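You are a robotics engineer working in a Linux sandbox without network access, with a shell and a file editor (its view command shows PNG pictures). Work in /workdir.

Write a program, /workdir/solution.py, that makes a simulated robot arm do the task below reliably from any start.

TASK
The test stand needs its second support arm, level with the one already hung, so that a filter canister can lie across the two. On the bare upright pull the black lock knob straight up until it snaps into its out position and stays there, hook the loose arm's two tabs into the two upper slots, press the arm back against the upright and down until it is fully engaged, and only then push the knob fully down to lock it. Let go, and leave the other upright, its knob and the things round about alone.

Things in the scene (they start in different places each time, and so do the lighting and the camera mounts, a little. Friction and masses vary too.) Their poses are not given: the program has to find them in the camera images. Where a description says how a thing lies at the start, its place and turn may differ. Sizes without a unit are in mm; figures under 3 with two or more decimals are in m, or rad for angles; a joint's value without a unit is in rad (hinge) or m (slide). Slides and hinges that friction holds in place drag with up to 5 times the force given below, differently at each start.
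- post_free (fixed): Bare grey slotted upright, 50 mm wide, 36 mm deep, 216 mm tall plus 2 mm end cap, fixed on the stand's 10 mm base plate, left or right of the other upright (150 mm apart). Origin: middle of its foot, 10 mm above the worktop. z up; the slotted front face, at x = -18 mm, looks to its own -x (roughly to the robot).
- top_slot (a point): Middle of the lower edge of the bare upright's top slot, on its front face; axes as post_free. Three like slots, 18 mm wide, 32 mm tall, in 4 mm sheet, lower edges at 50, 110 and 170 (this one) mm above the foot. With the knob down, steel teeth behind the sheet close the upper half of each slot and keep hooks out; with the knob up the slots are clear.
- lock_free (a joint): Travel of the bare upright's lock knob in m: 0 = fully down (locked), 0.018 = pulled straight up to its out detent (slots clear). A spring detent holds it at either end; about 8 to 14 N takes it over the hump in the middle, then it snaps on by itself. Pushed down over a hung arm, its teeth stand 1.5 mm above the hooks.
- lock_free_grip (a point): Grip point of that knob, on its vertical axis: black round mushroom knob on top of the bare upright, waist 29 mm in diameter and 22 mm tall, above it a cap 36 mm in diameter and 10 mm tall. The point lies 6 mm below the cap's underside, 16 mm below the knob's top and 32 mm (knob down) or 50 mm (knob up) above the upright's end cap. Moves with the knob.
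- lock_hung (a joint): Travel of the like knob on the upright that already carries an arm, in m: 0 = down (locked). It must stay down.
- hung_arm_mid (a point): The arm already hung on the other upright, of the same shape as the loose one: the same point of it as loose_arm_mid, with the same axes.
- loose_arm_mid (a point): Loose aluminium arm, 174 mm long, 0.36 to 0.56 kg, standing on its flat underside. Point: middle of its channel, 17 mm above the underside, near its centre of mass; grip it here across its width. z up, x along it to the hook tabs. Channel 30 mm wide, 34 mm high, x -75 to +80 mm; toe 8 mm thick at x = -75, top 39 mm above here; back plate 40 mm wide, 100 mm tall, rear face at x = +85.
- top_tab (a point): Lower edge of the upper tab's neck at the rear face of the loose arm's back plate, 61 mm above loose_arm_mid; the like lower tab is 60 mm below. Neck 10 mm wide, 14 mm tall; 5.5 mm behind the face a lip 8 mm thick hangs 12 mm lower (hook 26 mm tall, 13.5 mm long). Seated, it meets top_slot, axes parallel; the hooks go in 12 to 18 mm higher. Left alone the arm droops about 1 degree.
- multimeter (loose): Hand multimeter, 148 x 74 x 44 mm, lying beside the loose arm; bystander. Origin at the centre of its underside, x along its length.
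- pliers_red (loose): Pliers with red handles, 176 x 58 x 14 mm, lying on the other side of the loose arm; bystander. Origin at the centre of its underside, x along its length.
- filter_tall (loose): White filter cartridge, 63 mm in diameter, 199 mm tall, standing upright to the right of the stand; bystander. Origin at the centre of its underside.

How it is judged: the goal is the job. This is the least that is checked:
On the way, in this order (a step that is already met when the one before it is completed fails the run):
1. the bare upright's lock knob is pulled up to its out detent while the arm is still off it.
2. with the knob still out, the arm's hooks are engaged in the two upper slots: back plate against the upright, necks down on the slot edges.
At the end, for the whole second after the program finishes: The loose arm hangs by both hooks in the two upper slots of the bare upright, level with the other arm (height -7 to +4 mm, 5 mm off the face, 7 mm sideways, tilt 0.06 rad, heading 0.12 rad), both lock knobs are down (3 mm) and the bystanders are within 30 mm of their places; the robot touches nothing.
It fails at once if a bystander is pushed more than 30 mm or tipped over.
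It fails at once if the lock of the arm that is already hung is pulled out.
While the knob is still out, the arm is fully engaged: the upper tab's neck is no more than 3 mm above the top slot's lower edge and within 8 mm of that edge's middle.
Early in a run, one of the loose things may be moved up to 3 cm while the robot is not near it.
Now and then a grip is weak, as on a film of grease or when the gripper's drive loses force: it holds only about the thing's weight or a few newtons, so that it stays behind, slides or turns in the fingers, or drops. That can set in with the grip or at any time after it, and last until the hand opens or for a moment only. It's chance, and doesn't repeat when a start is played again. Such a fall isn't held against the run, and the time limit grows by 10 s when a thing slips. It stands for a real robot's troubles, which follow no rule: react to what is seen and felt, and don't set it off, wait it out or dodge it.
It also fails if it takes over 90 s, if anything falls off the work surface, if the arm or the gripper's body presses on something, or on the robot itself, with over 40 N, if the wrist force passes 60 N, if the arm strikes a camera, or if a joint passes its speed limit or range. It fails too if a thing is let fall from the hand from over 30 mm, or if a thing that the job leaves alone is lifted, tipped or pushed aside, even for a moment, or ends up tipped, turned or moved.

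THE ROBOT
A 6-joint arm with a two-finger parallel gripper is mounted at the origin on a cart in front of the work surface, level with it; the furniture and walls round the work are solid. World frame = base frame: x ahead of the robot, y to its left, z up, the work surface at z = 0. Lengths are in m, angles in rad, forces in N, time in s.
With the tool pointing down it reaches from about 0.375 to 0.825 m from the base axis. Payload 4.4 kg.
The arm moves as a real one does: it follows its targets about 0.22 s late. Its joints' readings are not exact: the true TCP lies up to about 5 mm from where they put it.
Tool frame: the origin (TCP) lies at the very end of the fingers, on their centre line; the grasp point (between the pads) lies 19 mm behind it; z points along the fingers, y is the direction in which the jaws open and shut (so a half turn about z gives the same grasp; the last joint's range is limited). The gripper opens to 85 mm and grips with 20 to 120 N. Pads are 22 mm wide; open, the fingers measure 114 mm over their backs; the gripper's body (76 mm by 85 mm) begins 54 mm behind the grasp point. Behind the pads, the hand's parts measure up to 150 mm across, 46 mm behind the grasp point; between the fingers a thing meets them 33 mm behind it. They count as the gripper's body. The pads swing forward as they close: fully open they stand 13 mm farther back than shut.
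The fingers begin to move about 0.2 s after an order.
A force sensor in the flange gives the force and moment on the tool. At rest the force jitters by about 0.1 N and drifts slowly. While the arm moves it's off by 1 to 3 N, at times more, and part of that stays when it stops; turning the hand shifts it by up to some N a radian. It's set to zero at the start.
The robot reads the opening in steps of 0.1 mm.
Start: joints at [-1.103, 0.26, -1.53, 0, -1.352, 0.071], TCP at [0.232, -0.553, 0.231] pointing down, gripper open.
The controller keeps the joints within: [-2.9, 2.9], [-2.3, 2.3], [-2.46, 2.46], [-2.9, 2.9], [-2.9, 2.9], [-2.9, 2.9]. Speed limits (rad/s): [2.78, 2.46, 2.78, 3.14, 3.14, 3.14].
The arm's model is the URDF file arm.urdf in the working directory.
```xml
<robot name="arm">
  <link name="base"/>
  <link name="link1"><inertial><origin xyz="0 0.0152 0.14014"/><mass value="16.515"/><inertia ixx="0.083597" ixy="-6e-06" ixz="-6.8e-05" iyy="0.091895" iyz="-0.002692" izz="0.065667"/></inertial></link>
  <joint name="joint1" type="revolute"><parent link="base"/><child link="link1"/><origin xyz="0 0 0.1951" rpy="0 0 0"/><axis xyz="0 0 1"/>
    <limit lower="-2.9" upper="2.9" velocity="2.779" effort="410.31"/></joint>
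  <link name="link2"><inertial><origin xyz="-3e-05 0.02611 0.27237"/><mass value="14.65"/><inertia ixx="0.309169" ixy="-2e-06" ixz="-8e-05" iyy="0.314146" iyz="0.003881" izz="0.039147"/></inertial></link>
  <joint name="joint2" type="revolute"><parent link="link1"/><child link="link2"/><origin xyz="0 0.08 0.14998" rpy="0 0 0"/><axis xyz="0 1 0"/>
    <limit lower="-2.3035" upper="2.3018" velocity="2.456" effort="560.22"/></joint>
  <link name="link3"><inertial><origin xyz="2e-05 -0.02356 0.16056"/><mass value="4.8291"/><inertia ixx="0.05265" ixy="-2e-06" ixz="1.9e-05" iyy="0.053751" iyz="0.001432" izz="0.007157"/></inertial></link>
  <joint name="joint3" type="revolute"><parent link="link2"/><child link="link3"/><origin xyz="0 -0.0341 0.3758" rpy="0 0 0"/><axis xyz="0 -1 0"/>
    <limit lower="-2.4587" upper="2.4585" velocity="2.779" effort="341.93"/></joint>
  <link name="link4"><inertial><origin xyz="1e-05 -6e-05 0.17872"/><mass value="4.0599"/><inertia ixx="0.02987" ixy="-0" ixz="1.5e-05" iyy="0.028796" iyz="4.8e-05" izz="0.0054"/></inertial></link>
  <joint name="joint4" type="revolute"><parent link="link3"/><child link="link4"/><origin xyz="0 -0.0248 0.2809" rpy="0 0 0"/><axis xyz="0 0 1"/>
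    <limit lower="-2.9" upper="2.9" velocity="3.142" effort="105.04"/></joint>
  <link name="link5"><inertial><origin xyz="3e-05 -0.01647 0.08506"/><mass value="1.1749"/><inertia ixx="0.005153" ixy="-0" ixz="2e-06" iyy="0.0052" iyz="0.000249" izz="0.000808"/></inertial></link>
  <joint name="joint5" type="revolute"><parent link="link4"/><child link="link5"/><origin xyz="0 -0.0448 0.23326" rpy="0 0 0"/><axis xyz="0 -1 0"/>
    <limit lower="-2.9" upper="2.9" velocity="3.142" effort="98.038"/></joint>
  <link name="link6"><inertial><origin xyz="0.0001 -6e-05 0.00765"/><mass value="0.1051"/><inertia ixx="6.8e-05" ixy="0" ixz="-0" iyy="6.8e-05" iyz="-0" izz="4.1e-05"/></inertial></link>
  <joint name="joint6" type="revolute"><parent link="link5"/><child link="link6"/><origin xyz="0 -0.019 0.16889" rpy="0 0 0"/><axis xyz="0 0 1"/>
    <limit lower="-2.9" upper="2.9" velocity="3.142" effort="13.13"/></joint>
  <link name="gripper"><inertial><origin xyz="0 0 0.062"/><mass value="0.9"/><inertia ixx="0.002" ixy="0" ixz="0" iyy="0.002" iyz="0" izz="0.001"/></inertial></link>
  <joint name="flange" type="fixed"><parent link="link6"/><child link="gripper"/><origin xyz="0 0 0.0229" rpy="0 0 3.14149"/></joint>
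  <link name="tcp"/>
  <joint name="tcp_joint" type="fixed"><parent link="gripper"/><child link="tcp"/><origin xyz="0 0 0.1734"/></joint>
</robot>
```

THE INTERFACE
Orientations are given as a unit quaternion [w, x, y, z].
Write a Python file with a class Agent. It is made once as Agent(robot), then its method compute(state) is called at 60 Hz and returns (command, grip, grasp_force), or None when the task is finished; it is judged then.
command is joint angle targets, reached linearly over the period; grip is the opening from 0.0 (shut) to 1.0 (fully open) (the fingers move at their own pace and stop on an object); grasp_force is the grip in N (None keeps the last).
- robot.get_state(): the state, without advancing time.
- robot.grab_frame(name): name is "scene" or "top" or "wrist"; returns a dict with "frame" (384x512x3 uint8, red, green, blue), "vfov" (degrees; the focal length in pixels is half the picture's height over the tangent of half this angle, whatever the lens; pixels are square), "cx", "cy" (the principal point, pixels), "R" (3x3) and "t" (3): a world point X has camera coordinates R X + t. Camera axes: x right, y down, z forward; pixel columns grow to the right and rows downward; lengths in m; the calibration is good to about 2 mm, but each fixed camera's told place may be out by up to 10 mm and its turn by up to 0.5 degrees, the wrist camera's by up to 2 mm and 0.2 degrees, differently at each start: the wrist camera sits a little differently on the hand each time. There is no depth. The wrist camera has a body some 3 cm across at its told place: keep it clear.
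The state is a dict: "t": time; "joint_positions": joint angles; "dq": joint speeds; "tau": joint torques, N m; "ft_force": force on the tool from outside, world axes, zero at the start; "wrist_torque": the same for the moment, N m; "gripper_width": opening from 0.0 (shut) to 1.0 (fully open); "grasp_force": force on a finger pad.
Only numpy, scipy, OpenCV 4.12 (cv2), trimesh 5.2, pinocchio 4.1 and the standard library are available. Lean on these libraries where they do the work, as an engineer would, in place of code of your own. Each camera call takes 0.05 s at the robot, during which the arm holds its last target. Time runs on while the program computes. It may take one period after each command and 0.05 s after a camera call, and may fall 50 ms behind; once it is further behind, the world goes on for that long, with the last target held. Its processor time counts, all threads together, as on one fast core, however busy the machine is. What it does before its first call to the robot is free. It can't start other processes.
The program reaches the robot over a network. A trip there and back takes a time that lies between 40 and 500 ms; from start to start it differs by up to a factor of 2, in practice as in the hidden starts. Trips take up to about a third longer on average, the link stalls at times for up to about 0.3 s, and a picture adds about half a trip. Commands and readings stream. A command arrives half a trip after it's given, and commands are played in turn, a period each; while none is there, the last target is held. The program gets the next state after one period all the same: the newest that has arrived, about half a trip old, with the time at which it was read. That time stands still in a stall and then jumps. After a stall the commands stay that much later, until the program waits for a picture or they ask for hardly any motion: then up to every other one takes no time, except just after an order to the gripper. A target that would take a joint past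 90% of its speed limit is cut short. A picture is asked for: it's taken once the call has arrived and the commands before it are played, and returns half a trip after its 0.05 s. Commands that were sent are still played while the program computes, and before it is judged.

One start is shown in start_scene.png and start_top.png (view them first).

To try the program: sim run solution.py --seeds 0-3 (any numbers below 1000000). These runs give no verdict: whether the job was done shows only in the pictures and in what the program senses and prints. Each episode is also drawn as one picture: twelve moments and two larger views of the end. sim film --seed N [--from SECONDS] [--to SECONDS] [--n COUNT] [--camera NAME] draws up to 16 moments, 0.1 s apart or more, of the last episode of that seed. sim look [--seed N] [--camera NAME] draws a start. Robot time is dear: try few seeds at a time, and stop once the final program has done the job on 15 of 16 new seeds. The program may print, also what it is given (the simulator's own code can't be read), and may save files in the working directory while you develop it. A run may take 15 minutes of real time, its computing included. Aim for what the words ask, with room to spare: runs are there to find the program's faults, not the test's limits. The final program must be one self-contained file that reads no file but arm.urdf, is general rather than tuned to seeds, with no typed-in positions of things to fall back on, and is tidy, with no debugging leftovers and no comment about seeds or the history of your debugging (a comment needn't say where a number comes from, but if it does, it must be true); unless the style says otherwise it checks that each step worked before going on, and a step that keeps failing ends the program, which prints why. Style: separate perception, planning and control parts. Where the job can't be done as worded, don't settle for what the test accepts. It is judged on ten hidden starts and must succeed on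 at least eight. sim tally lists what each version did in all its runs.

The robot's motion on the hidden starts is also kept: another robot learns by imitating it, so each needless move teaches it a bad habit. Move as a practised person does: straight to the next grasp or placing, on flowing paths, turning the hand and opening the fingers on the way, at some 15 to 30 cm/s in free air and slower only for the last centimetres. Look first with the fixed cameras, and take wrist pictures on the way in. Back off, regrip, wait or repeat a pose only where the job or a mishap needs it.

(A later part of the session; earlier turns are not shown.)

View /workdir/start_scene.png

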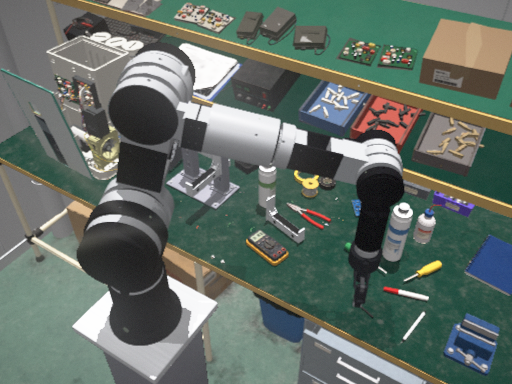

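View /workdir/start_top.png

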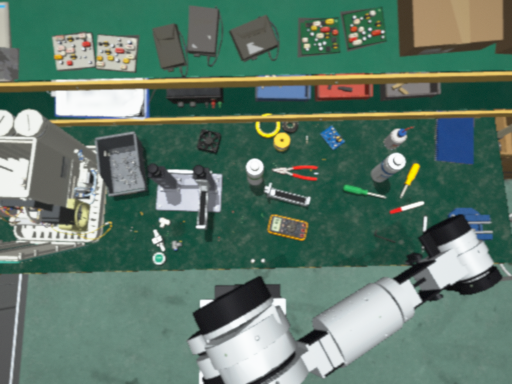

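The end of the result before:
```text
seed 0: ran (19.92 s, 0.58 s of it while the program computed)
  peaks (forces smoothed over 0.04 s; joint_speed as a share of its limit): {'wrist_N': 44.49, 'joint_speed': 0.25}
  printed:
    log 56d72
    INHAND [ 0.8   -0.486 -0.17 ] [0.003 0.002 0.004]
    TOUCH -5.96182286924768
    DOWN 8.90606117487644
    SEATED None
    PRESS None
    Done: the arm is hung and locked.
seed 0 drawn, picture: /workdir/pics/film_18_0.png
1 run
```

```bash
cd /workdir; python dev/show.py 56d72 0 30 5
```

View /workdir/pics/m.png

View /workdir/pics/film_18_0.png

```text
  PIC 0 top 0.1
     fit [0.624 0.154 0.   ] [ 0.    -0.    -0.226] 0.86 385
     fit [0.624 0.154 0.   ] [ 0.    -0.    -0.226] 0.86 385
     fit [0.624 0.154 0.   ] [ 0.    -0.    -0.223] 0.6 375
     fit [ 0.464 -0.258  0.017] [ 0.    -0.    -1.234] 0.98 356
     fit [ 0.471 -0.277  0.017] [-0.    0.    1.89] 0.66 361
     fit [ 0.572 -0.161  0.017] [ 0.    -0.    -1.096] 0.46 339
0.00 pull_knob/approach/until [ 0.232 -0.553  0.25  -1.174 -0.001] [0. 0. 0.] F [0. 0. 0.] M [-0. -0.  0.] w 84.9 g 0 cpu 607
0.40 pull_knob/approach/until [ 0.232 -0.553  0.25  -1.174 -0.001] [0.2 0.6 0.5] F [0.1 0.1 0.1] M [ 0.01  0.01 -0.  ] w 84.9 g 0 cpu 0
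0.48 pull_knob/approach/until [ 0.232 -0.553  0.25  -1.174 -0.001] [2.4 6.5 3.8] F [ 0.  -0.2 -0.2] M [-0.    0.01 -0.01] w 84.9 g 0 cpu 0
0.57 pull_knob/approach/until [ 0.232 -0.553  0.25  -1.174 -0.001] [ 7.9 21.2  9.5] F [ 0.   0.  -0.3] M [-0.   -0.   -0.01] w 84.9 g 0 cpu 0
0.64 pull_knob/approach/until [ 0.232 -0.553  0.25  -1.174  0.   ] [15.2 41.1 14.2] F [-0.3 -0.4  0.1] M [-0.04  0.02 -0.01] w 84.9 g 0 cpu 0
0.72 pull_knob/approach/until [ 0.233 -0.55   0.252 -1.169  0.002] [21.8 58.8 16.8] F [-1.  -1.3 -0.7] M [-0.08  0.04  0.  ] w 84.9 g 0 cpu 0
0.82 pull_knob/approach/until [ 0.238 -0.536  0.255 -1.148  0.002] [25.1 65.5 17.5] F [-1.7 -0.8 -0. ] M [-0.04  0.04 -0.01] w 84.9 g 0 cpu 0
0.90 pull_knob/approach/until [ 0.243 -0.52   0.26  -1.126  0.007] [28.1 70.1 16.1] F [-1.2 -0.2 -0.9] M [0.03 0.03 0.  ] w 84.9 g 0 cpu 0
0.99 pull_knob/approach/until [ 0.25  -0.503  0.266 -1.1    0.02 ] [29.5 74.2 12.3] F [-1.   0.2 -0.7] M [0.01 0.05 0.01] w 84.9 g 0 cpu 0
1.07 pull_knob/approach/until [ 0.257 -0.488  0.271 -1.076  0.03 ] [31.3 79.7 10.4] F [-1.6  0.5 -0.2] M [-0.03  0.08 -0.  ] w 84.9 g 0 cpu 0
1.16 pull_knob/approach/until [ 0.265 -0.467  0.275 -1.042  0.041] [31.1 79.2  9. ] F [-1.5 -0.2 -0.3] M [-0.   0.1 -0. ] w 84.9 g 0 cpu 0
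1.24 pull_knob/approach/until [ 0.274 -0.446  0.278 -1.012  0.05 ] [31.5 79.3  8.5] F [-2.9  0.6 -0.8] M [0.03 0.1  0.  ] w 84.9 g 0 cpu 0
1.32 pull_knob/approach/until [ 0.281 -0.427  0.281 -0.985  0.058] [32.7 81.1  8.3] F [-3.4  0.4 -1.6] M [0.06 0.11 0.01] w 84.9 g 0 cpu 0
1.41 pull_knob/approach/until [ 0.29  -0.405  0.284 -0.951  0.07 ] [32.6 79.1  7.2] F [-2.9  1.1 -1.4] M [0.05 0.13 0.  ] w 84.9 g 0 cpu 0
1.49 pull_knob/approach/until [ 0.299 -0.384  0.287 -0.92   0.08 ] [33.  79.   6.6] F [-2.6  0.4 -0.9] M [0.04 0.13 0.02] w 84.9 g 0 cpu 0
1.57 pull_knob/approach/until [ 0.306 -0.366  0.29  -0.892  0.089] [34.4 80.9  6.4] F [-4.2  0.1 -1.1] M [0.04 0.19 0.  ] w 84.9 g 0 cpu 0
1.66 pull_knob/approach/until [ 0.316 -0.343  0.292 -0.858  0.1  ] [34.1 78.7  5.9] F [-3.4  0.2 -1. ] M [0.05 0.2  0.  ] w 84.9 g 0 cpu 0
1.74 pull_knob/approach/until [ 0.325 -0.322  0.295 -0.827  0.11 ] [34.7 78.5  5.6] F [-3.3  0.2 -1.2] M [0.05 0.17 0.01] w 84.9 g 0 cpu 0
1.82 pull_knob/approach/until [ 0.334 -0.302  0.297 -0.796  0.12 ] [35.3 78.3  5.4] F [-4.2 -0.1 -0.9] M [0.04 0.22 0.01] w 84.9 g 0 cpu 0
1.90 pull_knob/approach/until [ 0.342 -0.283  0.299 -0.769  0.129] [36.9 80.1  5.4] F [-4.1 -0.8 -1.4] M [ 0.02  0.23 -0.  ] w 84.9 g 0 cpu 0
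1.98 pull_knob/approach/until [ 0.35  -0.265  0.301 -0.741  0.138] [38.5 82.   5.3] F [-4.8 -0.9 -1.5] M [0.06 0.24 0.02] w 84.9 g 0 cpu 0
2.07 pull_knob/approach/until [ 0.36  -0.243  0.303 -0.706  0.149] [38.4 79.7  4.8] F [-5.4 -1.2 -2.3] M [ 0.04  0.3  -0.01] w 84.9 g 0 cpu 0
2.15 pull_knob/approach/until [ 0.37  -0.223  0.305 -0.675  0.159] [39.2 79.4  4.6] F [-6.3  0.2 -2.1] M [0.05 0.29 0.01] w 84.9 g 0 cpu 0
2.24 pull_knob/approach/until [ 0.38  -0.2    0.307 -0.641  0.17 ] [39.1 77.1  4.1] F [-5.7 -1.3 -1.5] M [0.04 0.32 0.01] w 84.9 g 0 cpu 2
2.32 pull_knob/approach/until [ 0.389 -0.182  0.309 -0.613  0.179] [41.1 78.8  4. ] F [-6.5 -0.  -0.7] M [0.04 0.34 0.01] w 84.9 g 0 cpu 0
2.40 pull_knob/approach/until [ 0.399 -0.162  0.31  -0.582  0.188] [42.2 78.4  3.8] F [-6.6 -0.9 -2.7] M [0.04 0.35 0.01] w 84.9 g 0 cpu 0
2.48 pull_knob/approach/until [ 0.409 -0.142  0.312 -0.551  0.198] [43.5 77.9  3.6] F [-7.  -1.6 -2.7] M [ 0.03  0.35 -0.01] w 84.9 g 0 cpu 0
2.58 pull_knob/approach/until [ 0.419 -0.121  0.313 -0.517  0.209] [44.9 75.2  3.7] F [-7.5 -1.7 -1.5] M [ 0.01  0.38 -0.  ] w 84.9 g 0 cpu 0
2.65 pull_knob/approach/until [ 0.427 -0.103  0.313 -0.488  0.216] [49.3 76.4  4.8] F [-7.2 -1.5 -2.4] M [0.02 0.42 0.01] w 84.9 g 0 cpu 0
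2.74 pull_knob/approach/until [ 0.438 -0.082  0.314 -0.454  0.226] [51.3 73.7  5.3] F [-7.7 -0.6 -3.6] M [0.02 0.44 0.01] w 84.9 g 0 cpu 0
2.83 pull_knob/approach/until [ 0.449 -0.063  0.315 -0.423  0.236] [53.3 72.7  4.6] F [-8.3 -1.5 -1.9] M [-0.01  0.44  0.  ] w 84.9 g 0 cpu 0
2.89 pull_knob/approach/until [ 0.459 -0.048  0.317 -0.398  0.244] [57.9 75.1  4. ] F [-8.2 -2.9 -1.8] M [-0.01  0.45 -0.  ] w 84.9 g 0 cpu 1
2.98 pull_knob/approach/until [ 0.473 -0.027  0.318 -0.364  0.254] [59.7 71.1  3.1] F [-8.7 -2.9 -2.3] M [-0.03  0.49  0.  ] w 84.9 g 0 cpu 0
3.08 pull_knob/approach/until [ 0.486 -0.007  0.319 -0.329  0.264] [62.4 66.1  2.1] F [-8.7 -1.5 -2.1] M [-0.03  0.49  0.01] w 84.9 g 0 cpu 0
3.15 pull_knob/approach/until [ 0.499  0.009  0.32  -0.302  0.273] [68.9 62.4  0.7] F [-8.8 -2.4 -3.3] M [-0.03  0.51  0.02] w 84.9 g 0 cpu 0
  PIC 1 wrist 3.3417
     fit [0.615 0.159 0.002] [ 0.005  0.    -0.206] 0.89 249
3.17 pull_knob/approach/until [ 0.501  0.012  0.32  -0.296  0.275] [70.1 60.9  0.3] F [-9.4 -2.5 -3.5] M [-0.02  0.51  0.02] w 84.9 g 0 cpu 131
3.46 pull_knob/approach/until [ 0.551  0.062  0.32  -0.232  0.292] [35.4 17.  -1. ] F [-9.  -1.7 -2. ] M [-0.    0.48  0.05] w 84.9 g 0 cpu 0
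3.54 pull_knob/approach/until [ 0.559  0.067  0.317 -0.229  0.29 ] [40.1 15.1  0.6] F [-9.3 -2.8 -4.2] M [-0.04  0.56  0.02] w 84.9 g 0 cpu 0
3.62 pull_knob/approach/until [ 0.567  0.071  0.318 -0.227  0.293] [34.1 12.8 -1.5] F [-10.5  -3.8  -4.4] M [-0.08  0.58 -0.01] w 84.9 g 0 cpu 0
3.71 pull_knob/approach/until [ 0.578  0.075  0.32  -0.225  0.298] [21.3  9.3 -9.5] F [-9.6 -3.6 -2.7] M [-0.06  0.54 -0.  ] w 76.2 g 0 cpu 0
3.78 pull_knob/approach/until [ 0.588  0.078  0.321 -0.224  0.302] [ 10.9   6.1 -18.2] F [-9.  -3.4 -1.7] M [-0.06  0.51  0.02] w 66.0 g 0 cpu 0
3.87 pull_knob/approach/until [ 0.595  0.081  0.317 -0.218  0.301] [  3.6   3.5 -22.9] F [-8.8 -2.9 -2.6] M [-0.05  0.51  0.04] w 58.1 g 0 cpu 1
3.96 pull_knob/approach/until [ 0.599  0.083  0.311 -0.213  0.3  ] [  0.1   1.5 -25. ] F [-9.8 -2.8 -2.9] M [-0.06  0.56  0.02] w 58.0 g 0 cpu 0
4.04 pull_knob/approach/until [ 0.601  0.084  0.308 -0.21   0.305] [ -2.1  -0.1 -27.8] F [-9.3 -2.6 -2. ] M [-0.05  0.51  0.03] w 58.0 g 0 cpu 0
4.12 pull_knob/approach/until [ 0.601  0.085  0.302 -0.207  0.307] [ -1.9  -0.6 -24.6] F [-9.1 -3.9 -2.6] M [-0.07  0.53  0.02] w 58.0 g 0 cpu 0
4.21 pull_knob/approach/until [ 0.6    0.084  0.294 -0.204  0.306] [ -0.6  -0.1 -16.9] F [-8.8 -3.1 -2.7] M [-0.07  0.54  0.03] w 58.0 g 0 cpu 1
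4.29 pull_knob/approach/until [ 0.598  0.084  0.286 -0.205  0.303] [ 0.6  0.2 -9. ] F [-9.7 -3.  -3.3] M [-0.06  0.55  0.02] w 58.0 g 0 cpu 0
4.34 pull_knob/grip/until [ 0.598  0.084  0.282 -0.205  0.301] [ 1.   0.2 -5.4] F [-10.2  -3.3  -3.9] M [-0.08  0.59  0.01] w 58.0 g 0 cpu 0
4.38 pull_knob/grip/until [ 0.598  0.084  0.28  -0.205  0.3  ] [ 1.   0.3 -3.5] F [-10.1  -2.9  -3.4] M [-0.08  0.56  0.02] w 58.0 g 0 cpu 0
4.45 pull_knob/grip/until [ 0.598  0.084  0.278 -0.205  0.299] [ 0.6  0.2 -1.1] F [-9.4 -3.  -3.5] M [-0.08  0.55  0.01] w 58.0 g 0 cpu 0
4.53 pull_knob/grip/until [ 0.599  0.084  0.277 -0.206  0.299] [ 0.   0.  -0.2] F [-9.5 -3.1 -2.9] M [-0.06  0.53  0.02] w 58.0 g 0 cpu 0
4.62 pull_knob/grip/until [ 0.599  0.084  0.277 -0.206  0.3  ] [-0.3 -0.1 -0.2] F [-9.7 -3.4 -2.8] M [-0.06  0.54  0.01] w 55.6 g 0 cpu 0
4.71 pull_knob/grip/until [ 0.599  0.084  0.277 -0.206  0.3  ] [-0.4 -0.1 -0.3] F [-9.7 -3.3 -2.6] M [-0.07  0.55  0.03] w 42.3 g 0 cpu 0
4.79 pull_knob/grip/until [ 0.6    0.084  0.277 -0.206  0.301] [-0.6  0.6 -0.5] F [-31.4  -8.9  14. ] M [-1.24  3.48 -0.61] w 34.2 g 46 cpu 0
4.85 pull_knob/feel/until [ 0.599  0.084  0.277 -0.206  0.301] [-0.5  0.6 -0.4] F [-28.6  -7.   22.5] M [-1.09  2.49 -0.51] w 34.2 g 47 cpu 0
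4.87 pull_knob/feel/until [ 0.599  0.084  0.277 -0.206  0.301] [-0.5  0.6 -0.4] F [-28.4  -6.7  23.9] M [-1.08  2.36 -0.5 ] w 34.2 g 47 cpu 0
4.96 pull_knob/feel/until [ 0.599  0.084  0.277 -0.206  0.301] [-0.5  0.6  0. ] F [-28.3  -6.6  23.5] M [-1.08  2.38 -0.5 ] w 34.2 g 47 cpu 0
5.03 pull_knob/feel/until [ 0.599  0.084  0.277 -0.206  0.301] [-0.5  0.6  1.6] F [-28.3  -6.7  23.5] M [-1.08  2.39 -0.5 ] w 34.2 g 47 cpu 0
5.12 pull_knob/feel/until [ 0.599  0.084  0.277 -0.206  0.301] [-0.5  0.6  4.5] F [-28.5  -6.7  23.5] M [-1.08  2.4  -0.49] w 34.2 g 47 cpu 0
5.20 pull_knob/feel/until [ 0.599  0.084  0.277 -0.206  0.301] [-0.5  0.6  7.8] F [-28.4  -6.6  23.4] M [-1.08  2.38 -0.49] w 34.2 g 47 cpu 1
5.29 pull_knob/feel/until [ 0.599  0.084  0.277 -0.206  0.301] [-0.5  0.6 11. ] F [-28.4  -6.7  23.7] M [-1.08  2.38 -0.49] w 34.2 g 47 cpu 1
5.38 pull_knob/feel/until [ 0.599  0.083  0.277 -0.206  0.3  ] [-0.3  0.7 13.8] F [-17.3  -2.4  24. ] M [-0.29  0.46 -0.12] w 34.2 g 46 cpu 0
5.45 pull_knob/feel/until [ 0.599  0.083  0.277 -0.206  0.299] [-0.1  0.7 15.5] F [-4.2  1.3  6.5] M [ 0.68 -0.92  0.25] w 34.2 g 45 cpu 0
5.48 pull_knob/release/until [ 0.599  0.083  0.278 -0.206  0.299] [ 0.1  0.8 -0. ] F [  3.6   3.5 -12.2] M [ 1.31 -1.26  0.46] w 34.0 g 46 cpu 0
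5.53 pull_knob/release/until [ 0.599  0.083  0.278 -0.206  0.298] [ 0.1  0.8 -0.6] F [  7.8   6.4 -15.4] M [ 1.95 -1.82  0.68] w 34.0 g 47 cpu 0
5.62 pull_knob/release/until [ 0.599  0.083  0.28  -0.206  0.298] [-0.   0.7 -2.2] F [ -0.4   2.7 -11.6] M [ 1.13 -0.64  0.35] w 34.0 g 47 cpu 0
5.70 pull_knob/release/until [ 0.599  0.083  0.28  -0.206  0.298] [-0.   0.7 -2.2] F [ -1.4  -0.5 -10.7] M [ 0.56 -0.56  0.18] w 34.0 g 47 cpu 0
5.79 pull_knob/release/until [ 0.599  0.084  0.28  -0.206  0.298] [-0.2  0.6 -2.2] F [-9.7 -3.3 -2.6] M [-0.06  0.56  0.01] w 40.0 g 0 cpu 0
  PIC 2 top 5.9667
     fit [ 0.464 -0.258  0.017] [ 0.    -0.    -1.234] 0.98 357
     fit [ 0.471 -0.277  0.017] [-0.    0.    1.89] 0.66 361
     fit [ 0.572 -0.161  0.017] [ 0.    -0.    -1.097] 0.46 340
5.84 hang_arm/pick/approach/until [ 0.599  0.084  0.279 -0.205  0.299] [-0.4  0.5 -1.8] F [-9.3 -3.1 -3.1] M [-0.06  0.52  0.02] w 47.2 g 0 cpu 401
6.14 hang_arm/pick/approach/until [ 0.599  0.084  0.277 -0.205  0.3  ] [-0.   0.5  0.7] F [-9.5 -2.9 -3.1] M [-0.06  0.55  0.01] w 54.0 g 0 cpu 1
6.22 hang_arm/pick/approach/until [ 0.599  0.084  0.277 -0.205  0.3  ] [-0.1  0.5  2.8] F [-9.5 -3.  -3.3] M [-0.08  0.54  0.03] w 54.0 g 0 cpu 1
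6.30 hang_arm/pick/approach/until [ 0.599  0.084  0.277 -0.205  0.3  ] [-0.1  0.4 10.2] F [-9.4 -2.9 -3.1] M [-0.07  0.55  0.02] w 54.0 g 0 cpu 0
6.38 hang_arm/pick/approach/until [ 0.599  0.084  0.277 -0.205  0.3  ] [-0.5 -0.7 21.8] F [-9.4 -2.9 -3.3] M [-0.07  0.54  0.01] w 54.0 g 0 cpu 0
6.47 hang_arm/pick/approach/until [ 0.599  0.084  0.277 -0.205  0.3  ] [-3.5 -8.4 31.6] F [-8.7 -2.7 -2.9] M [-0.05  0.46  0.02] w 54.0 g 0 cpu 0
6.55 hang_arm/pick/approach/until [ 0.596  0.083  0.279 -0.208  0.292] [ -6.8 -24.2  33.9] F [-10.5  -3.6  -4.4] M [-0.07  0.61  0.02] w 54.0 g 0 cpu 0
6.63 hang_arm/pick/approach/until [ 0.595  0.082  0.288 -0.211  0.291] [-13.9 -43.8  24.1] F [-9.7 -2.4 -3.6] M [-0.03  0.55  0.03] w 54.0 g 0 cpu 1
6.72 hang_arm/pick/approach/until [ 0.595  0.078  0.3   -0.229  0.296] [-22.  -60.1   8.6] F [-8.5 -2.2 -2.1] M [0.04 0.52 0.04] w 54.0 g 0 cpu 0
6.80 hang_arm/pick/approach/until [ 0.593  0.067  0.31  -0.265  0.301] [-27.9 -69.1  -5.8] F [-9.3 -1.8 -2.8] M [0.01 0.51 0.04] w 54.0 g 0 cpu 0
6.89 hang_arm/pick/approach/until [ 0.588  0.047  0.317 -0.317  0.306] [-31.2 -69.9 -17.9] F [-8.  -2.  -0.1] M [0.02 0.45 0.03] w 54.0 g 0 cpu 0
6.97 hang_arm/pick/approach/until [ 0.58   0.028  0.316 -0.363  0.305] [-31.7 -70.8 -23.2] F [-8.  -1.9 -2.3] M [-0.    0.47  0.01] w 54.0 g 0 cpu 0
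7.05 hang_arm/pick/approach/until [ 0.571  0.007  0.312 -0.416  0.3  ] [-30.3 -70.  -25.8] F [-7.7 -2.1 -1.9] M [ 0.03  0.49 -0.  ] w 54.0 g 0 cpu 0
7.14 hang_arm/pick/approach/until [ 0.561 -0.015  0.306 -0.475  0.295] [-28.1 -67.1 -27.9] F [-7.4 -0.5 -1.3] M [0.05 0.44 0.01] w 54.0 g 0 cpu 0
7.22 hang_arm/pick/approach/until [ 0.552 -0.036  0.3   -0.53   0.29 ] [-26.5 -66.1 -30.5] F [-6.3 -0.8 -2.7] M [ 0.04  0.42 -0.01] w 54.0 g 0 cpu 1
7.31 hang_arm/pick/approach/until [ 0.544 -0.056  0.294 -0.584  0.286] [-25.8 -65.1 -33.3] F [-5.7 -0.5 -2.6] M [ 0.08  0.4  -0.01] w 54.0 g 0 cpu 1
7.38 hang_arm/pick/approach/until [ 0.537 -0.073  0.287 -0.632  0.284] [-26.3 -66.  -37. ] F [-5.4 -0.4 -2.3] M [ 0.09  0.37 -0.01] w 54.0 g 0 cpu 0
7.46 hang_arm/pick/approach/until [ 0.53  -0.091  0.28  -0.681  0.282] [-26.5 -66.5 -40.9] F [-5.3  0.8 -2.3] M [0.11 0.35 0.  ] w 54.0 g 0 cpu 0
7.56 hang_arm/pick/approach/until [ 0.521 -0.114  0.269 -0.746  0.28 ] [-24.5 -61.  -42.7] F [-4.   0.4 -2.9] M [ 0.14  0.34 -0.01] w 54.0 g 0 cpu 0
7.64 hang_arm/pick/approach/until [ 0.514 -0.132  0.26  -0.8    0.28 ] [-24.  -58.8 -47.9] F [-4.  -0.4 -2.8] M [0.13 0.3  0.  ] w 54.0 g 0 cpu 0
7.72 hang_arm/pick/approach/until [ 0.508 -0.149  0.252 -0.848  0.281] [-24.2 -57.9 -55.1] F [-3.3  0.5 -2.7] M [ 0.14  0.27 -0.02] w 54.0 g 0 cpu 0
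7.80 hang_arm/pick/approach/until [ 0.502 -0.166  0.242 -0.903  0.281] [-23.4 -54.3 -61. ] F [-2.5  0.5 -2. ] M [ 0.14  0.25 -0.02] w 54.0 g 0 cpu 0
7.88 hang_arm/pick/approach/until [ 0.496 -0.183  0.229 -0.957  0.28 ] [-22.1 -49.7 -66.2] F [-2.3  0.6 -1.3] M [ 0.17  0.23 -0.02] w 54.0 g 0 cpu 0
7.97 hang_arm/pick/approach/until [ 0.489 -0.201  0.213 -1.017  0.277] [-19.5 -42.4 -69.5] F [-2.2 -0.4 -2.4] M [ 0.15  0.19 -0.01] w 54.0 g 0 cpu 0
8.06 hang_arm/pick/approach/until [ 0.484 -0.215  0.197 -1.071  0.274] [-17.  -35.3 -74.1] F [-0.9  0.1 -2.8] M [0.16 0.16 0.01] w 54.0 g 0 cpu 0
8.13 hang_arm/pick/approach/until [ 0.479 -0.227  0.181 -1.119  0.272] [-14.5 -28.  -79.2] F [-1.1 -0.9 -2.3] M [ 0.15  0.13 -0.01] w 54.0 g 0 cpu 2
  PIC 3 wrist 8.2917
     fit [ 0.461 -0.254  0.017] [ 0.002  0.    -1.221] 0.97 332
8.17 hang_arm/pick/approach/until [ 0.478 -0.232  0.174 -1.139  0.271] [-13.2 -24.3 -79. ] F [-1.6 -0.6 -1.8] M [ 0.15  0.16 -0.02] w 54.0 g 0 cpu 382
8.45 hang_arm/pick/approach/until [ 0.465 -0.254  0.112 -1.229  0.259] [ -1.2  -2.9 -24.8] F [-0.2 -0.6 -2.9] M [ 0.16  0.09 -0.  ] w 54.0 g 0 cpu 1
8.53 hang_arm/pick/approach/until [ 0.464 -0.255  0.105 -1.232  0.258] [ -1.2  -1.4 -23.7] F [ 0.1 -0.2 -3.4] M [ 0.18  0.1  -0.  ] w 54.0 g 0 cpu 0
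8.61 hang_arm/pick/approach/until [ 0.466 -0.256  0.101 -1.233  0.262] [ -4.7   1.2 -24.5] F [ 0.6 -1.2 -2.8] M [0.17 0.05 0.  ] w 54.0 g 0 cpu 1
8.69 hang_arm/pick/approach/until [ 0.468 -0.257  0.096 -1.231  0.266] [ -6.9   3.  -29.6] F [ 0.7 -0.8 -2. ] M [0.14 0.05 0.02] w 54.0 g 0 cpu 1
8.78 hang_arm/pick/approach/until [ 0.466 -0.257  0.089 -1.229  0.265] [ -5.6   2.7 -34.8] F [ 2.  -0.8 -2.3] M [0.15 0.06 0.  ] w 54.0 g 0 cpu 0
< truncated lines 116-133 >
...1.221  0.261] [-0.4  0.4 18.4] F [-1.3  5.9 23.1] M [ 0.4  -0.2   0.01] w 28.8 g 81 cpu 0
10.19 hang_arm/carry/approach/until [ 0.461 -0.254  0.026 -1.221  0.261] [-0.4  0.4 31. ] F [ 0.1  4.  13.6] M [ 0.41 -0.26  0.03] w 28.8 g 79 cpu 0
10.27 hang_arm/carry/approach/until [ 0.461 -0.254  0.027 -1.219  0.262] [-0.8  2.  44.7] F [ 1.8 -0.7 -8.2] M [ 0.43 -0.01  0.04] w 28.8 g 79 cpu 0
10.36 hang_arm/carry/approach/until [ 0.458 -0.254  0.031 -1.218  0.258] [ 2.3  7.6 58.3] F [ 0.1 -1.3 -8.5] M [ 0.43  0.2  -0.02] w 28.8 g 79 cpu 0
10.44 hang_arm/carry/approach/until [ 0.455 -0.253  0.04  -1.219  0.254] [ 3.6 17.8 68.5] F [-0.   0.6 -8.7] M [0.47 0.18 0.  ] w 28.8 g 79 cpu 0
10.53 hang_arm/carry/approach/until [ 0.454 -0.253  0.053 -1.213  0.254] [ 3.4 31.7 72.9] F [ 0. -1. -8.] M [ 0.41  0.19 -0.02] w 28.8 g 79 cpu 1
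10.62 hang_arm/carry/approach/until [ 0.454 -0.251  0.071 -1.195  0.256] [ 2.  46.  70.8] F [ 0.  -2.1 -8.3] M [ 0.35  0.24 -0.02] w 28.8 g 79 cpu 0
10.70 hang_arm/carry/approach/until [ 0.457 -0.246  0.09  -1.165  0.26 ] [-1.7 57.7 66.4] F [ 0.5 -1.8 -6.8] M [ 0.35  0.25 -0.03] w 28.8 g 79 cpu 0
10.78 hang_arm/carry/approach/until [ 0.46  -0.237  0.111 -1.125  0.265] [-6.4 66.1 59.4] F [-0.9 -2.2 -6.9] M [ 0.31  0.15 -0.01] w 28.8 g 79 cpu 1
10.87 hang_arm/carry/approach/until [ 0.461 -0.224  0.13  -1.08   0.268] [-8.6 71.3 53.7] F [-1.7 -1.9 -7.2] M [ 0.32  0.24 -0.01] w 28.8 g 79 cpu 0
10.95 hang_arm/carry/approach/until [ 0.459 -0.208  0.146 -1.032  0.269] [-8.7 74.5 49.6] F [-0.1 -1.4 -7.6] M [ 0.35  0.3  -0.  ] w 28.8 g 79 cpu 0
11.03 hang_arm/carry/approach/until [ 0.458 -0.193  0.16  -0.989  0.27 ] [-8.6 78.7 47.6] F [-1.7 -1.5 -6.8] M [ 0.35  0.36 -0.02] w 28.8 g 79 cpu 1
11.12 hang_arm/carry/approach/until [ 0.457 -0.174  0.175 -0.935  0.27 ] [-8.4 79.2 42.7] F [-3.4 -1.5 -7.9] M [ 0.34  0.41 -0.01] w 28.8 g 79 cpu 0
11.19 hang_arm/carry/approach/until [ 0.455 -0.158  0.187 -0.89   0.27 ] [-8.5 83.  40.5] F [-4.1  0.2 -8.1] M [ 0.34  0.43 -0.02] w 28.8 g 79 cpu 0
11.28 hang_arm/carry/approach/until [ 0.454 -0.137  0.201 -0.836  0.271] [-8.3 83.  35.5] F [-4.1 -0.6 -7.4] M [ 0.31  0.45 -0.  ] w 28.8 g 79 cpu 0
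11.37 hang_arm/carry/approach/until [ 0.453 -0.117  0.212 -0.787  0.271] [-8.1 84.8 31.4] F [-4.5 -1.5 -7.2] M [ 0.27  0.49 -0.02] w 28.8 g 79 cpu 0
11.45 hang_arm/carry/approach/until [ 0.452 -0.098  0.223 -0.737  0.271] [-7.8 86.6 26.4] F [-4.5 -1.5 -8.7] M [ 0.27  0.53 -0.03] w 28.8 g 79 cpu 0
11.53 hang_arm/carry/approach/until [ 0.45  -0.079  0.231 -0.693  0.271] [-7.3 90.4 21.3] F [-5.3 -1.  -7.9] M [ 0.25  0.54 -0.  ] w 28.8 g 79 cpu 0
11.61 hang_arm/carry/approach/until [ 0.449 -0.058  0.239 -0.643  0.27 ] [-5.8 92.  14.1] F [-6.3 -1.5 -6.9] M [ 0.23  0.59 -0.  ] w 28.8 g 79 cpu 0
11.69 hang_arm/carry/approach/until [ 0.447 -0.037  0.245 -0.594  0.269] [-3.7 92.7  4.7] F [-6.3 -2.4 -6. ] M [ 0.19  0.6  -0.02] w 28.8 g 79 cpu 0
11.78 hang_arm/carry/approach/until [ 0.445 -0.016  0.248 -0.544  0.267] [-0.9 91.3 -7.9] F [-6.6 -2.  -6.6] M [ 0.2   0.62 -0.01] w 28.8 g 79 cpu 0
11.87 hang_arm/carry/approach/until [ 0.443  0.008  0.25  -0.489  0.266] [  1.9  83.8 -24.1] F [-8.8 -1.9 -7.4] M [ 0.15  0.71 -0.01] w 28.8 g 79 cpu 1
11.95 hang_arm/carry/approach/until [ 0.443  0.03   0.251 -0.44   0.266] [  4.3  73.8 -43.2] F [-5.5 -2.2 -7.4] M [0.16 0.62 0.02] w 28.8 g 79 cpu 0
12.03 hang_arm/carry/approach/until [ 0.442  0.048  0.249 -0.396  0.266] [  7.2  62.4 -62.6] F [-9.2 -3.1 -7.4] M [ 0.07  0.83 -0.01] w 28.8 g 79 cpu 1
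12.11 hang_arm/carry/approach/until [ 0.446  0.068  0.245 -0.344  0.274] [  5.3  45.3 -79.7] F [-8.  -1.7 -5.6] M [0.14 0.67 0.03] w 28.8 g 79 cpu 1
12.20 hang_arm/carry/approach/until [ 0.451  0.087  0.234 -0.293  0.28 ] [  2.4  27.9 -83.7] F [-8.4 -2.1 -4.5] M [0.15 0.68 0.06] w 28.8 g 79 cpu 0
12.28 hang_arm/carry/approach/until [ 0.453  0.099  0.217 -0.258  0.279] [  0.9  16.3 -71.5] F [-8.8 -1.8 -6.8] M [0.08 0.73 0.05] w 28.8 g 79 cpu 1
12.37 hang_arm/carry/approach/until [ 0.454  0.106  0.195 -0.237  0.273] [  0.3   8.9 -50.7] F [-9.1 -1.7 -8. ] M [0.08 0.76 0.06] w 28.8 g 79 cpu 0
12.45 hang_arm/carry/approach/until [ 0.453  0.11   0.175 -0.225  0.265] [  1.    4.9 -30.3] F [-10.5  -2.3  -7.5] M [0.04 0.8  0.05] w 28.8 g 79 cpu 0
  PIC 4 wrist 12.625
     fit [0.453 0.111 0.149] [ 0.006  0.004 -0.214] 0.66 148
     fit [0.449 0.112 0.14 ] [ 0.002 -0.178 -0.211] 0.39 189
12.50 hang_arm/hook/feel/until [ 0.453  0.111  0.165 -0.22   0.26 ] [  1.6   3.9 -20.4] F [-9.4 -1.6 -8.7] M [0.04 0.81 0.04] w 28.8 g 79 cpu 42
12.67 hang_arm/hook/feel/until [ 0.454  0.113  0.15  -0.213  0.258] [ 0.4  2.4 -5.4] F [-10.   -3.3  -8.2] M [-0.03  0.8   0.02] w 28.8 g 79 cpu 2
12.74 hang_arm/hook/feel/until [ 0.455  0.114  0.149 -0.211  0.261] [-0.2  1.3 -4.4] F [-9.6 -3.  -7.1] M [-0.    0.77  0.03] w 28.8 g 79 cpu 0
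12.83 hang_arm/hook/feel/until [ 0.456  0.115  0.149 -0.209  0.264] [ 1.5 -0.1 -4.4] F [-9.3 -2.9 -6.9] M [-0.01  0.76  0.03] w 28.8 g 79 cpu 0
12.91 hang_arm/hook/feel/until [ 0.456  0.115  0.149 -0.208  0.265] [ 6.1 -1.4 -4.1] F [-9.5 -3.3 -7.2] M [-0.01  0.78  0.02] w 28.8 g 79 cpu 0
13.00 hang_arm/hook/feel/until [ 0.456  0.115  0.148 -0.207  0.265] [11.5 -2.6 -3.1] F [-9.1 -3.4 -6.6] M [-0.02  0.73  0.02] w 28.8 g 79 cpu 0
13.08 hang_arm/hook/feel/until [ 0.455  0.115  0.145 -0.207  0.261] [17.7 -3.5 -0.1] F [-9.  -2.7 -6.3] M [0.02 0.77 0.03] w 28.8 g 79 cpu 0
13.16 hang_arm/hook/feel/until [ 0.456  0.114  0.142 -0.205  0.257] [22.  -3.8  3. ] F [-10.5  -2.9  -7.6] M [0.01 0.88 0.02] w 28.8 g 79 cpu 1
13.24 hang_arm/hook/feel/until [ 0.461  0.113  0.141 -0.205  0.256] [20.1 -3.4  3.6] F [-10.8  -3.2  -8.2] M [-0.02  0.88  0.02] w 28.8 g 79 cpu 0
13.32 hang_arm/hook/feel/until [ 0.469  0.112  0.143 -0.206  0.259] [14.3 -2.5  2.4] F [-9.9 -3.6 -7.2] M [-0.02  0.77  0.03] w 28.8 g 79 cpu 0
13.42 hang_arm/hook/feel/until [ 0.476  0.111  0.144 -0.207  0.261] [ 8.6 -1.3  1.3] F [-9.6 -2.2 -7.1] M [0.01 0.74 0.03] w 28.8 g 79 cpu 0
13.49 hang_arm/hook/feel/until [ 0.479  0.109  0.144 -0.208  0.261] [ 6.4 -0.4  1.1] F [-10.3  -2.7  -7.6] M [0.   0.76 0.02] w 28.8 g 79 cpu 0
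13.57 hang_arm/hook/feel/until [ 0.481  0.109  0.144 -0.209  0.261] [ 5.9 -0.2  1.3] F [-9.9 -3.1 -7.8] M [-0.    0.79  0.04] w 28.8 g 79 cpu 1
13.66 hang_arm/hook/feel/until [ 0.483  0.109  0.144 -0.209  0.261] [ 5.8 -0.3  0.9] F [-9.9 -3.5 -7.7] M [-0.03  0.8   0.02] w 28.8 g 79 cpu 1
13.74 hang_arm/hook/feel/until [ 0.485  0.109  0.145 -0.209  0.263] [ 5.4 -0.7 -0.2] F [-9.6 -3.1 -7.5] M [-0.03  0.78  0.02] w 28.8 g 79 cpu 0
13.83 hang_arm/hook/feel/until [ 0.487  0.109  0.146 -0.209  0.264] [ 4.8 -1.  -1.1] F [-10.3  -3.2  -7.7] M [0.02 0.85 0.02] w 28.8 g 79 cpu 0
13.91 hang_arm/hook/feel/until [ 0.488  0.109  0.146 -0.209  0.264] [ 4.8 -1.2 -1.1] F [-10.3  -2.8  -7.6] M [0.02 0.9  0.03] w 28.8 g 79 cpu 1
13.99 hang_arm/hook/feel/until [ 0.49   0.108  0.146 -0.209  0.263] [ 4.8 -1.1 -0.7] F [-10.4  -2.6  -6.7] M [0.01 0.79 0.04] w 28.8 g 79 cpu 0
14.07 hang_arm/hook/feel/until [ 0.491  0.108  0.145 -0.209  0.262] [ 5.  -1.  -0.1] F [-10.   -2.5  -7.2] M [0.   0.79 0.04] w 28.8 g 79 cpu 0
14.17 hang_arm/hook/feel/until [ 0.492  0.108  0.144 -0.21   0.26 ] [-0.3  0.1  0.6] F [-26.8   1.5  -3.5] M [0.53 3.08 0.08] w 28.8 g 80 cpu 0
14.25 hang_arm/hook/feel/until [ 0.492  0.108  0.144 -0.21   0.258] [-0.7  0.3  0.9] F [-38.6   3.8  -1.1] M [0.88 4.61 0.08] w 28.8 g 81 cpu 1
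14.33 hang_arm/hook/feel/until [ 0.492  0.107  0.143 -0.211  0.257] [-0.6  0.3 -0.3] F [-37.7   3.4  -2.1] M [0.83 4.45 0.06] w 28.8 g 81 cpu 0
14.42 hang_arm/hook/feel/until [ 0.492  0.107  0.143 -0.211  0.257] [-0.6  0.3 -3. ] F [-37.4   3.6  -2. ] M [0.83 4.42 0.07] w 28.8 g 81 cpu 0
14.50 hang_arm/hook/feel/until [ 0.492  0.107  0.143 -0.211  0.257] [-0.6  0.3 -5.8] F [-37.5   3.5  -2.1] M [0.83 4.44 0.05] w 28.8 g 81 cpu 0
14.58 hang_arm/hook/feel/until [ 0.492  0.108  0.143 -0.212  0.257] [-0.8  0.2 -8.1] F [-43.6   4.6  -6. ] M [0.96 5.71 0.02] w 28.8 g 80 cpu 0
14.66 hang_arm/hook/feel/until [ 0.493  0.108  0.143 -0.213  0.258] [-1.  -0.  -9.4] F [-51.5   4.6  -5.6] M [ 0.89  6.93 -0.17] w 28.8 g 81 cpu 0
14.75 hang_arm/hook/feel/until [ 0.493  0.108  0.141 -0.214  0.259] [-1.5 -0.5 -9.2] F [-53.6   5.9   1.4] M [ 1.23  6.79 -0.06] w 28.8 g 82 cpu 0
14.82 hang_arm/hook/feel/until [ 0.493  0.108  0.139 -0.214  0.259] [-1.4 -0.7 -8.5] F [-50.1   5.7   1. ] M [1.15 6.25 0.02] w 28.8 g 82 cpu 0
14.84 hang_arm/release/until [ 0.493  0.109  0.139 -0.214  0.259] [-1.4 -0.8 -0. ] F [-49.8   4.9   4.2] M [ 0.98  5.97 -0.05] w 28.8 g 82 cpu 0
14.91 hang_arm/release/until [ 0.493  0.109  0.137 -0.215  0.259] [-1.6 -1.   1.5] F [-46.9   2.    7.4] M [ 0.43  5.31 -0.45] w 28.8 g 82 cpu 0
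14.99 hang_arm/release/until [ 0.493  0.109  0.136 -0.215  0.259] [-1.7 -1.1  2.7] F [-43.    2.8   7.3] M [ 0.52  4.49 -0.17] w 28.8 g 82 cpu 0
15.07 hang_arm/release/until [ 0.493  0.109  0.136 -0.215  0.259] [-1.7 -1.1  2.8] F [-42.7   2.9   7.7] M [ 0.51  4.35 -0.18] w 28.8 g 82 cpu 0
15.17 hang_arm/release/until [ 0.494  0.109  0.136 -0.215  0.259] [-1.9 -1.1  2.6] F [-10.3  -2.9  -2.4] M [-0.07  0.54  0.04] w 37.1 g 0 cpu 0
15.24 press_knob/until [ 0.494  0.109  0.136 -0.215  0.26 ] [-1.9 -1.2  2.6] F [-9.8 -3.  -2.6] M [-0.08  0.54  0.03] w 48.1 g 0 cpu 19
15.33 press_knob/until [ 0.494  0.109  0.137 -0.214  0.261] [-2.3 -1.2  2.6] F [-10.   -2.9  -2.8] M [-0.07  0.53  0.02] w 54.0 g 0 cpu 0
15.42 press_knob/until [ 0.495  0.109  0.139 -0.213  0.265] [-3.2 -0.9  6.1] F [-10.   -3.2  -2.6] M [-0.07  0.51  0.05] w 54.0 g 0 cpu 0
15.50 press_knob/until [ 0.495  0.108  0.14  -0.213  0.265] [-2.8 -0.4 15. ] F [-9.8 -3.3 -2.7] M [-0.09  0.54  0.02] w 54.0 g 0 cpu 0
15.58 press_knob/until [ 0.493  0.107  0.142 -0.213  0.263] [-1.7  0.3 26.4] F [-9.1 -3.4 -3.1] M [-0.06  0.49  0.02] w 54.0 g 0 cpu 1
15.66 press_knob/until [ 0.491  0.106  0.144 -0.212  0.259] [ 1.1  1.8 40.2] F [-8.  -3.1 -3.7] M [-0.06  0.49  0.02] w 54.0 g 0 cpu 0
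15.74 press_knob/until [ 0.488  0.104  0.148 -0.21   0.254] [ 5.6  3.3 55.1] F [-9.1 -3.1 -3.5] M [-0.08  0.56  0.01] w 54.0 g 0 cpu 0
15.83 press_knob/until [ 0.488  0.104  0.161 -0.208  0.256] [ 8.9  2.7 64.2] F [-9.7 -3.  -3.3] M [-0.08  0.57  0.02] w 54.0 g 0 cpu 0
15.92 press_knob/until [ 0.49   0.105  0.178 -0.207  0.258] [12.9  0.6 69.1] F [-8.8 -2.5 -4.1] M [-0.06  0.52  0.02] w 54.0 g 0 cpu 2
  PIC 5 wrist 16.0583
     fit [0.501 0.104 0.12 ] [ 0.006  0.001 -0.2  ] 0.1 278
     fit [0.485 0.108 0.098] [ 0.006 -0.122 -0.213] 0.29 292
15.93 press_knob/approach/until [ 0.49   0.105  0.18  -0.207  0.259] [14.1  0.3 71.5] F [-9.  -2.4 -4.5] M [-0.05  0.52  0.02] w 54.0 g 0 cpu 489
16.18 press_knob/approach/until [ 0.502  0.108  0.238 -0.202  0.272] [ 9.3 -4.6 29.1] F [-9.  -3.6 -1.2] M [-0.08  0.47  0.02] w 54.0 g 0 cpu 0
16.27 press_knob/approach/until [ 0.503  0.108  0.246 -0.204  0.271] [18.2 -6.6 41.4] F [-9.3 -3.2 -2.5] M [-0.05  0.5   0.02] w 54.0 g 0 cpu 0
16.34 press_knob/approach/until [ 0.503  0.106  0.25  -0.204  0.264] [31.8 -7.5 54.9] F [-10.2  -3.5  -3.5] M [-0.08  0.58  0.02] w 54.0 g 0 cpu 0
16.40 press_knob/approach/until [ 0.504  0.104  0.257 -0.205  0.26 ] [45.7 -9.1 63.9] F [-11.4  -3.8  -4.1] M [-0.08  0.61  0.01] w 51.6 g 0 cpu 0
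16.52 press_knob/approach/until [ 0.516  0.101  0.28  -0.206  0.263] [ 51.8 -10.4  52.2] F [-10.5  -2.6  -2.5] M [-0.1   0.57  0.01] w 34.6 g 0 cpu 1
16.60 press_knob/approach/until [ 0.527  0.1    0.297 -0.207  0.268] [ 56.5 -12.7  37.9] F [-9.7 -3.  -2. ] M [-0.05  0.48  0.02] w 22.1 g 0 cpu 0
16.69 press_knob/approach/until [ 0.538  0.098  0.31  -0.206  0.268] [ 54.8 -12.4  19.4] F [-11.3  -2.3  -3. ] M [-0.07  0.57  0.04] w 8.4 g 0 cpu 0
16.77 press_knob/approach/until [ 0.549  0.095  0.321 -0.206  0.267] [45.1 -9.9  1.7] F [-10.8  -3.   -2.5] M [-0.08  0.57  0.02] w 0.1 g 0 cpu 2
16.86 press_knob/approach/until [ 0.564  0.092  0.331 -0.207  0.27 ] [ 29.7  -6.9 -12.7] F [-9.2 -3.4 -1.6] M [-0.07  0.5   0.03] w 0.0 g 0 cpu 0
16.93 press_knob/approach/until [ 0.578  0.09   0.334 -0.208  0.271] [ 16.3  -4.5 -19.6] F [-8.3 -3.8 -1.8] M [-0.09  0.45  0.04] w 0.0 g 0 cpu 0
17.01 press_knob/approach/until [ 0.586  0.087  0.33  -0.21   0.265] [  8.6  -2.2 -19.2] F [-8.5 -4.  -1.2] M [-0.1   0.43  0.02] w 0.0 g 0 cpu 0
17.10 press_knob/approach/until [ 0.588  0.085  0.321 -0.211  0.254] [  5.7  -0.3 -13.4] F [-9.2 -3.1 -3. ] M [-0.09  0.53  0.03] w 0.0 g 0 cpu 0
17.19 press_knob/approach/until [ 0.592  0.086  0.318 -0.21   0.258] [  2.1  -0.5 -13.7] F [-9.5 -3.1 -3.1] M [-0.07  0.53  0.03] w 0.0 g 0 cpu 0
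17.27 press_knob/approach/until [ 0.594  0.086  0.318 -0.209  0.263] [  0.2  -0.8 -15.8] F [-9.6 -3.4 -2.4] M [-0.1   0.51  0.03] w 0.0 g 0 cpu 0
17.35 press_knob/approach/until [ 0.594  0.086  0.315 -0.208  0.265] [ -0.3  -0.9 -14.9] F [-9.5 -3.4 -2.6] M [-0.09  0.52  0.03] w 0.0 g 0 cpu 0
17.43 press_knob/approach/until [ 0.594  0.086  0.312 -0.208  0.265] [  0.1  -0.6 -12.7] F [-9.8 -3.6 -2.9] M [-0.1   0.53  0.01] w 0.0 g 0 cpu 0
17.52 press_knob/approach/until [ 0.594  0.086  0.308 -0.208  0.265] [  0.4  -0.4 -10.5] F [-10.   -3.1  -3.3] M [-0.1   0.53  0.02] w 0.0 g 0 cpu 0
17.60 press_knob/approach/until [ 0.594  0.085  0.306 -0.207  0.265] [ 0.4 -0.3 -9.3] F [-10.1  -3.1  -3.5] M [-0.08  0.56  0.04] w 0.0 g 0 cpu 0
17.69 press_knob/approach/until [ 0.594  0.086  0.303 -0.208  0.264] [ 0.2 -0.3 -7.6] F [-10.3  -2.8  -2.7] M [-0.07  0.52  0.02] w 0.0 g 0 cpu 0
17.77 press_knob/approach/until [ 0.594  0.086  0.301 -0.209  0.263] [ 0.1 -0.3 -6. ] F [-10.2  -2.7  -2.7] M [-0.05  0.53  0.02] w 0.0 g 0 cpu 0
17.85 press_knob/approach/until [ 0.594  0.086  0.299 -0.209  0.262] [-0.1 -0.4 -0.8] F [-15.9  -2.1  22.7] M [-0.28  0.63 -0.02] w 0.0 g 13 cpu 0
17.94 press_knob/approach/until [ 0.594  0.086  0.298 -0.209  0.262] [-0.3 -0.4  8.6] F [-26.   -4.1  38. ] M [-0.72  1.94 -0.19] w 0.0 g 20 cpu 0
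18.02 press_knob/approach/until [ 0.595  0.086  0.298 -0.209  0.263] [-0.4 -0.5 20.8] F [-28.5  -4.8  38.1] M [-0.86  2.45 -0.25] w 0.0 g 20 cpu 1
18.11 press_knob/approach/until [ 0.595  0.086  0.298 -0.209  0.263] [-0.4 -0.5 32.8] F [-28.6  -4.8  37.9] M [-0.85  2.45 -0.26] w 0.0 g 20 cpu 0
18.18 press_knob/approach/until [ 0.594  0.086  0.299 -0.21   0.262] [-0.1 -0.4 41.2] F [-17.3  -2.6  31.9] M [-0.3   0.48 -0.02] w 0.0 g 18 cpu 0
18.27 press_knob/approach/until [ 0.592  0.085  0.301 -0.211  0.254] [ 2.2  0.5 41.6] F [-9.7 -3.2 -3.3] M [-0.08  0.53  0.01] w 0.0 g 0 cpu 0
18.36 press_knob/approach/until [ 0.591  0.084  0.309 -0.211  0.249] [ 3.1  1.2 34.3] F [-10.   -3.4  -2.6] M [-0.08  0.55  0.01] w 0.0 g 0 cpu 0
18.38 press_knob/approach/until [ 0.591  0.084  0.311 -0.21   0.249] [ 2.9  1.2 32.1] F [-9.6 -2.6 -2.4] M [-0.06  0.55  0.04] w 0.0 g 0 cpu 0
18.52 press_knob/approach/until [ 0.595  0.085  0.333 -0.21   0.261] [-1.1 -0.3  9.6] F [-9.5 -3.2 -1.7] M [-0.08  0.48  0.  ] w 0.0 g 0 cpu 1
```

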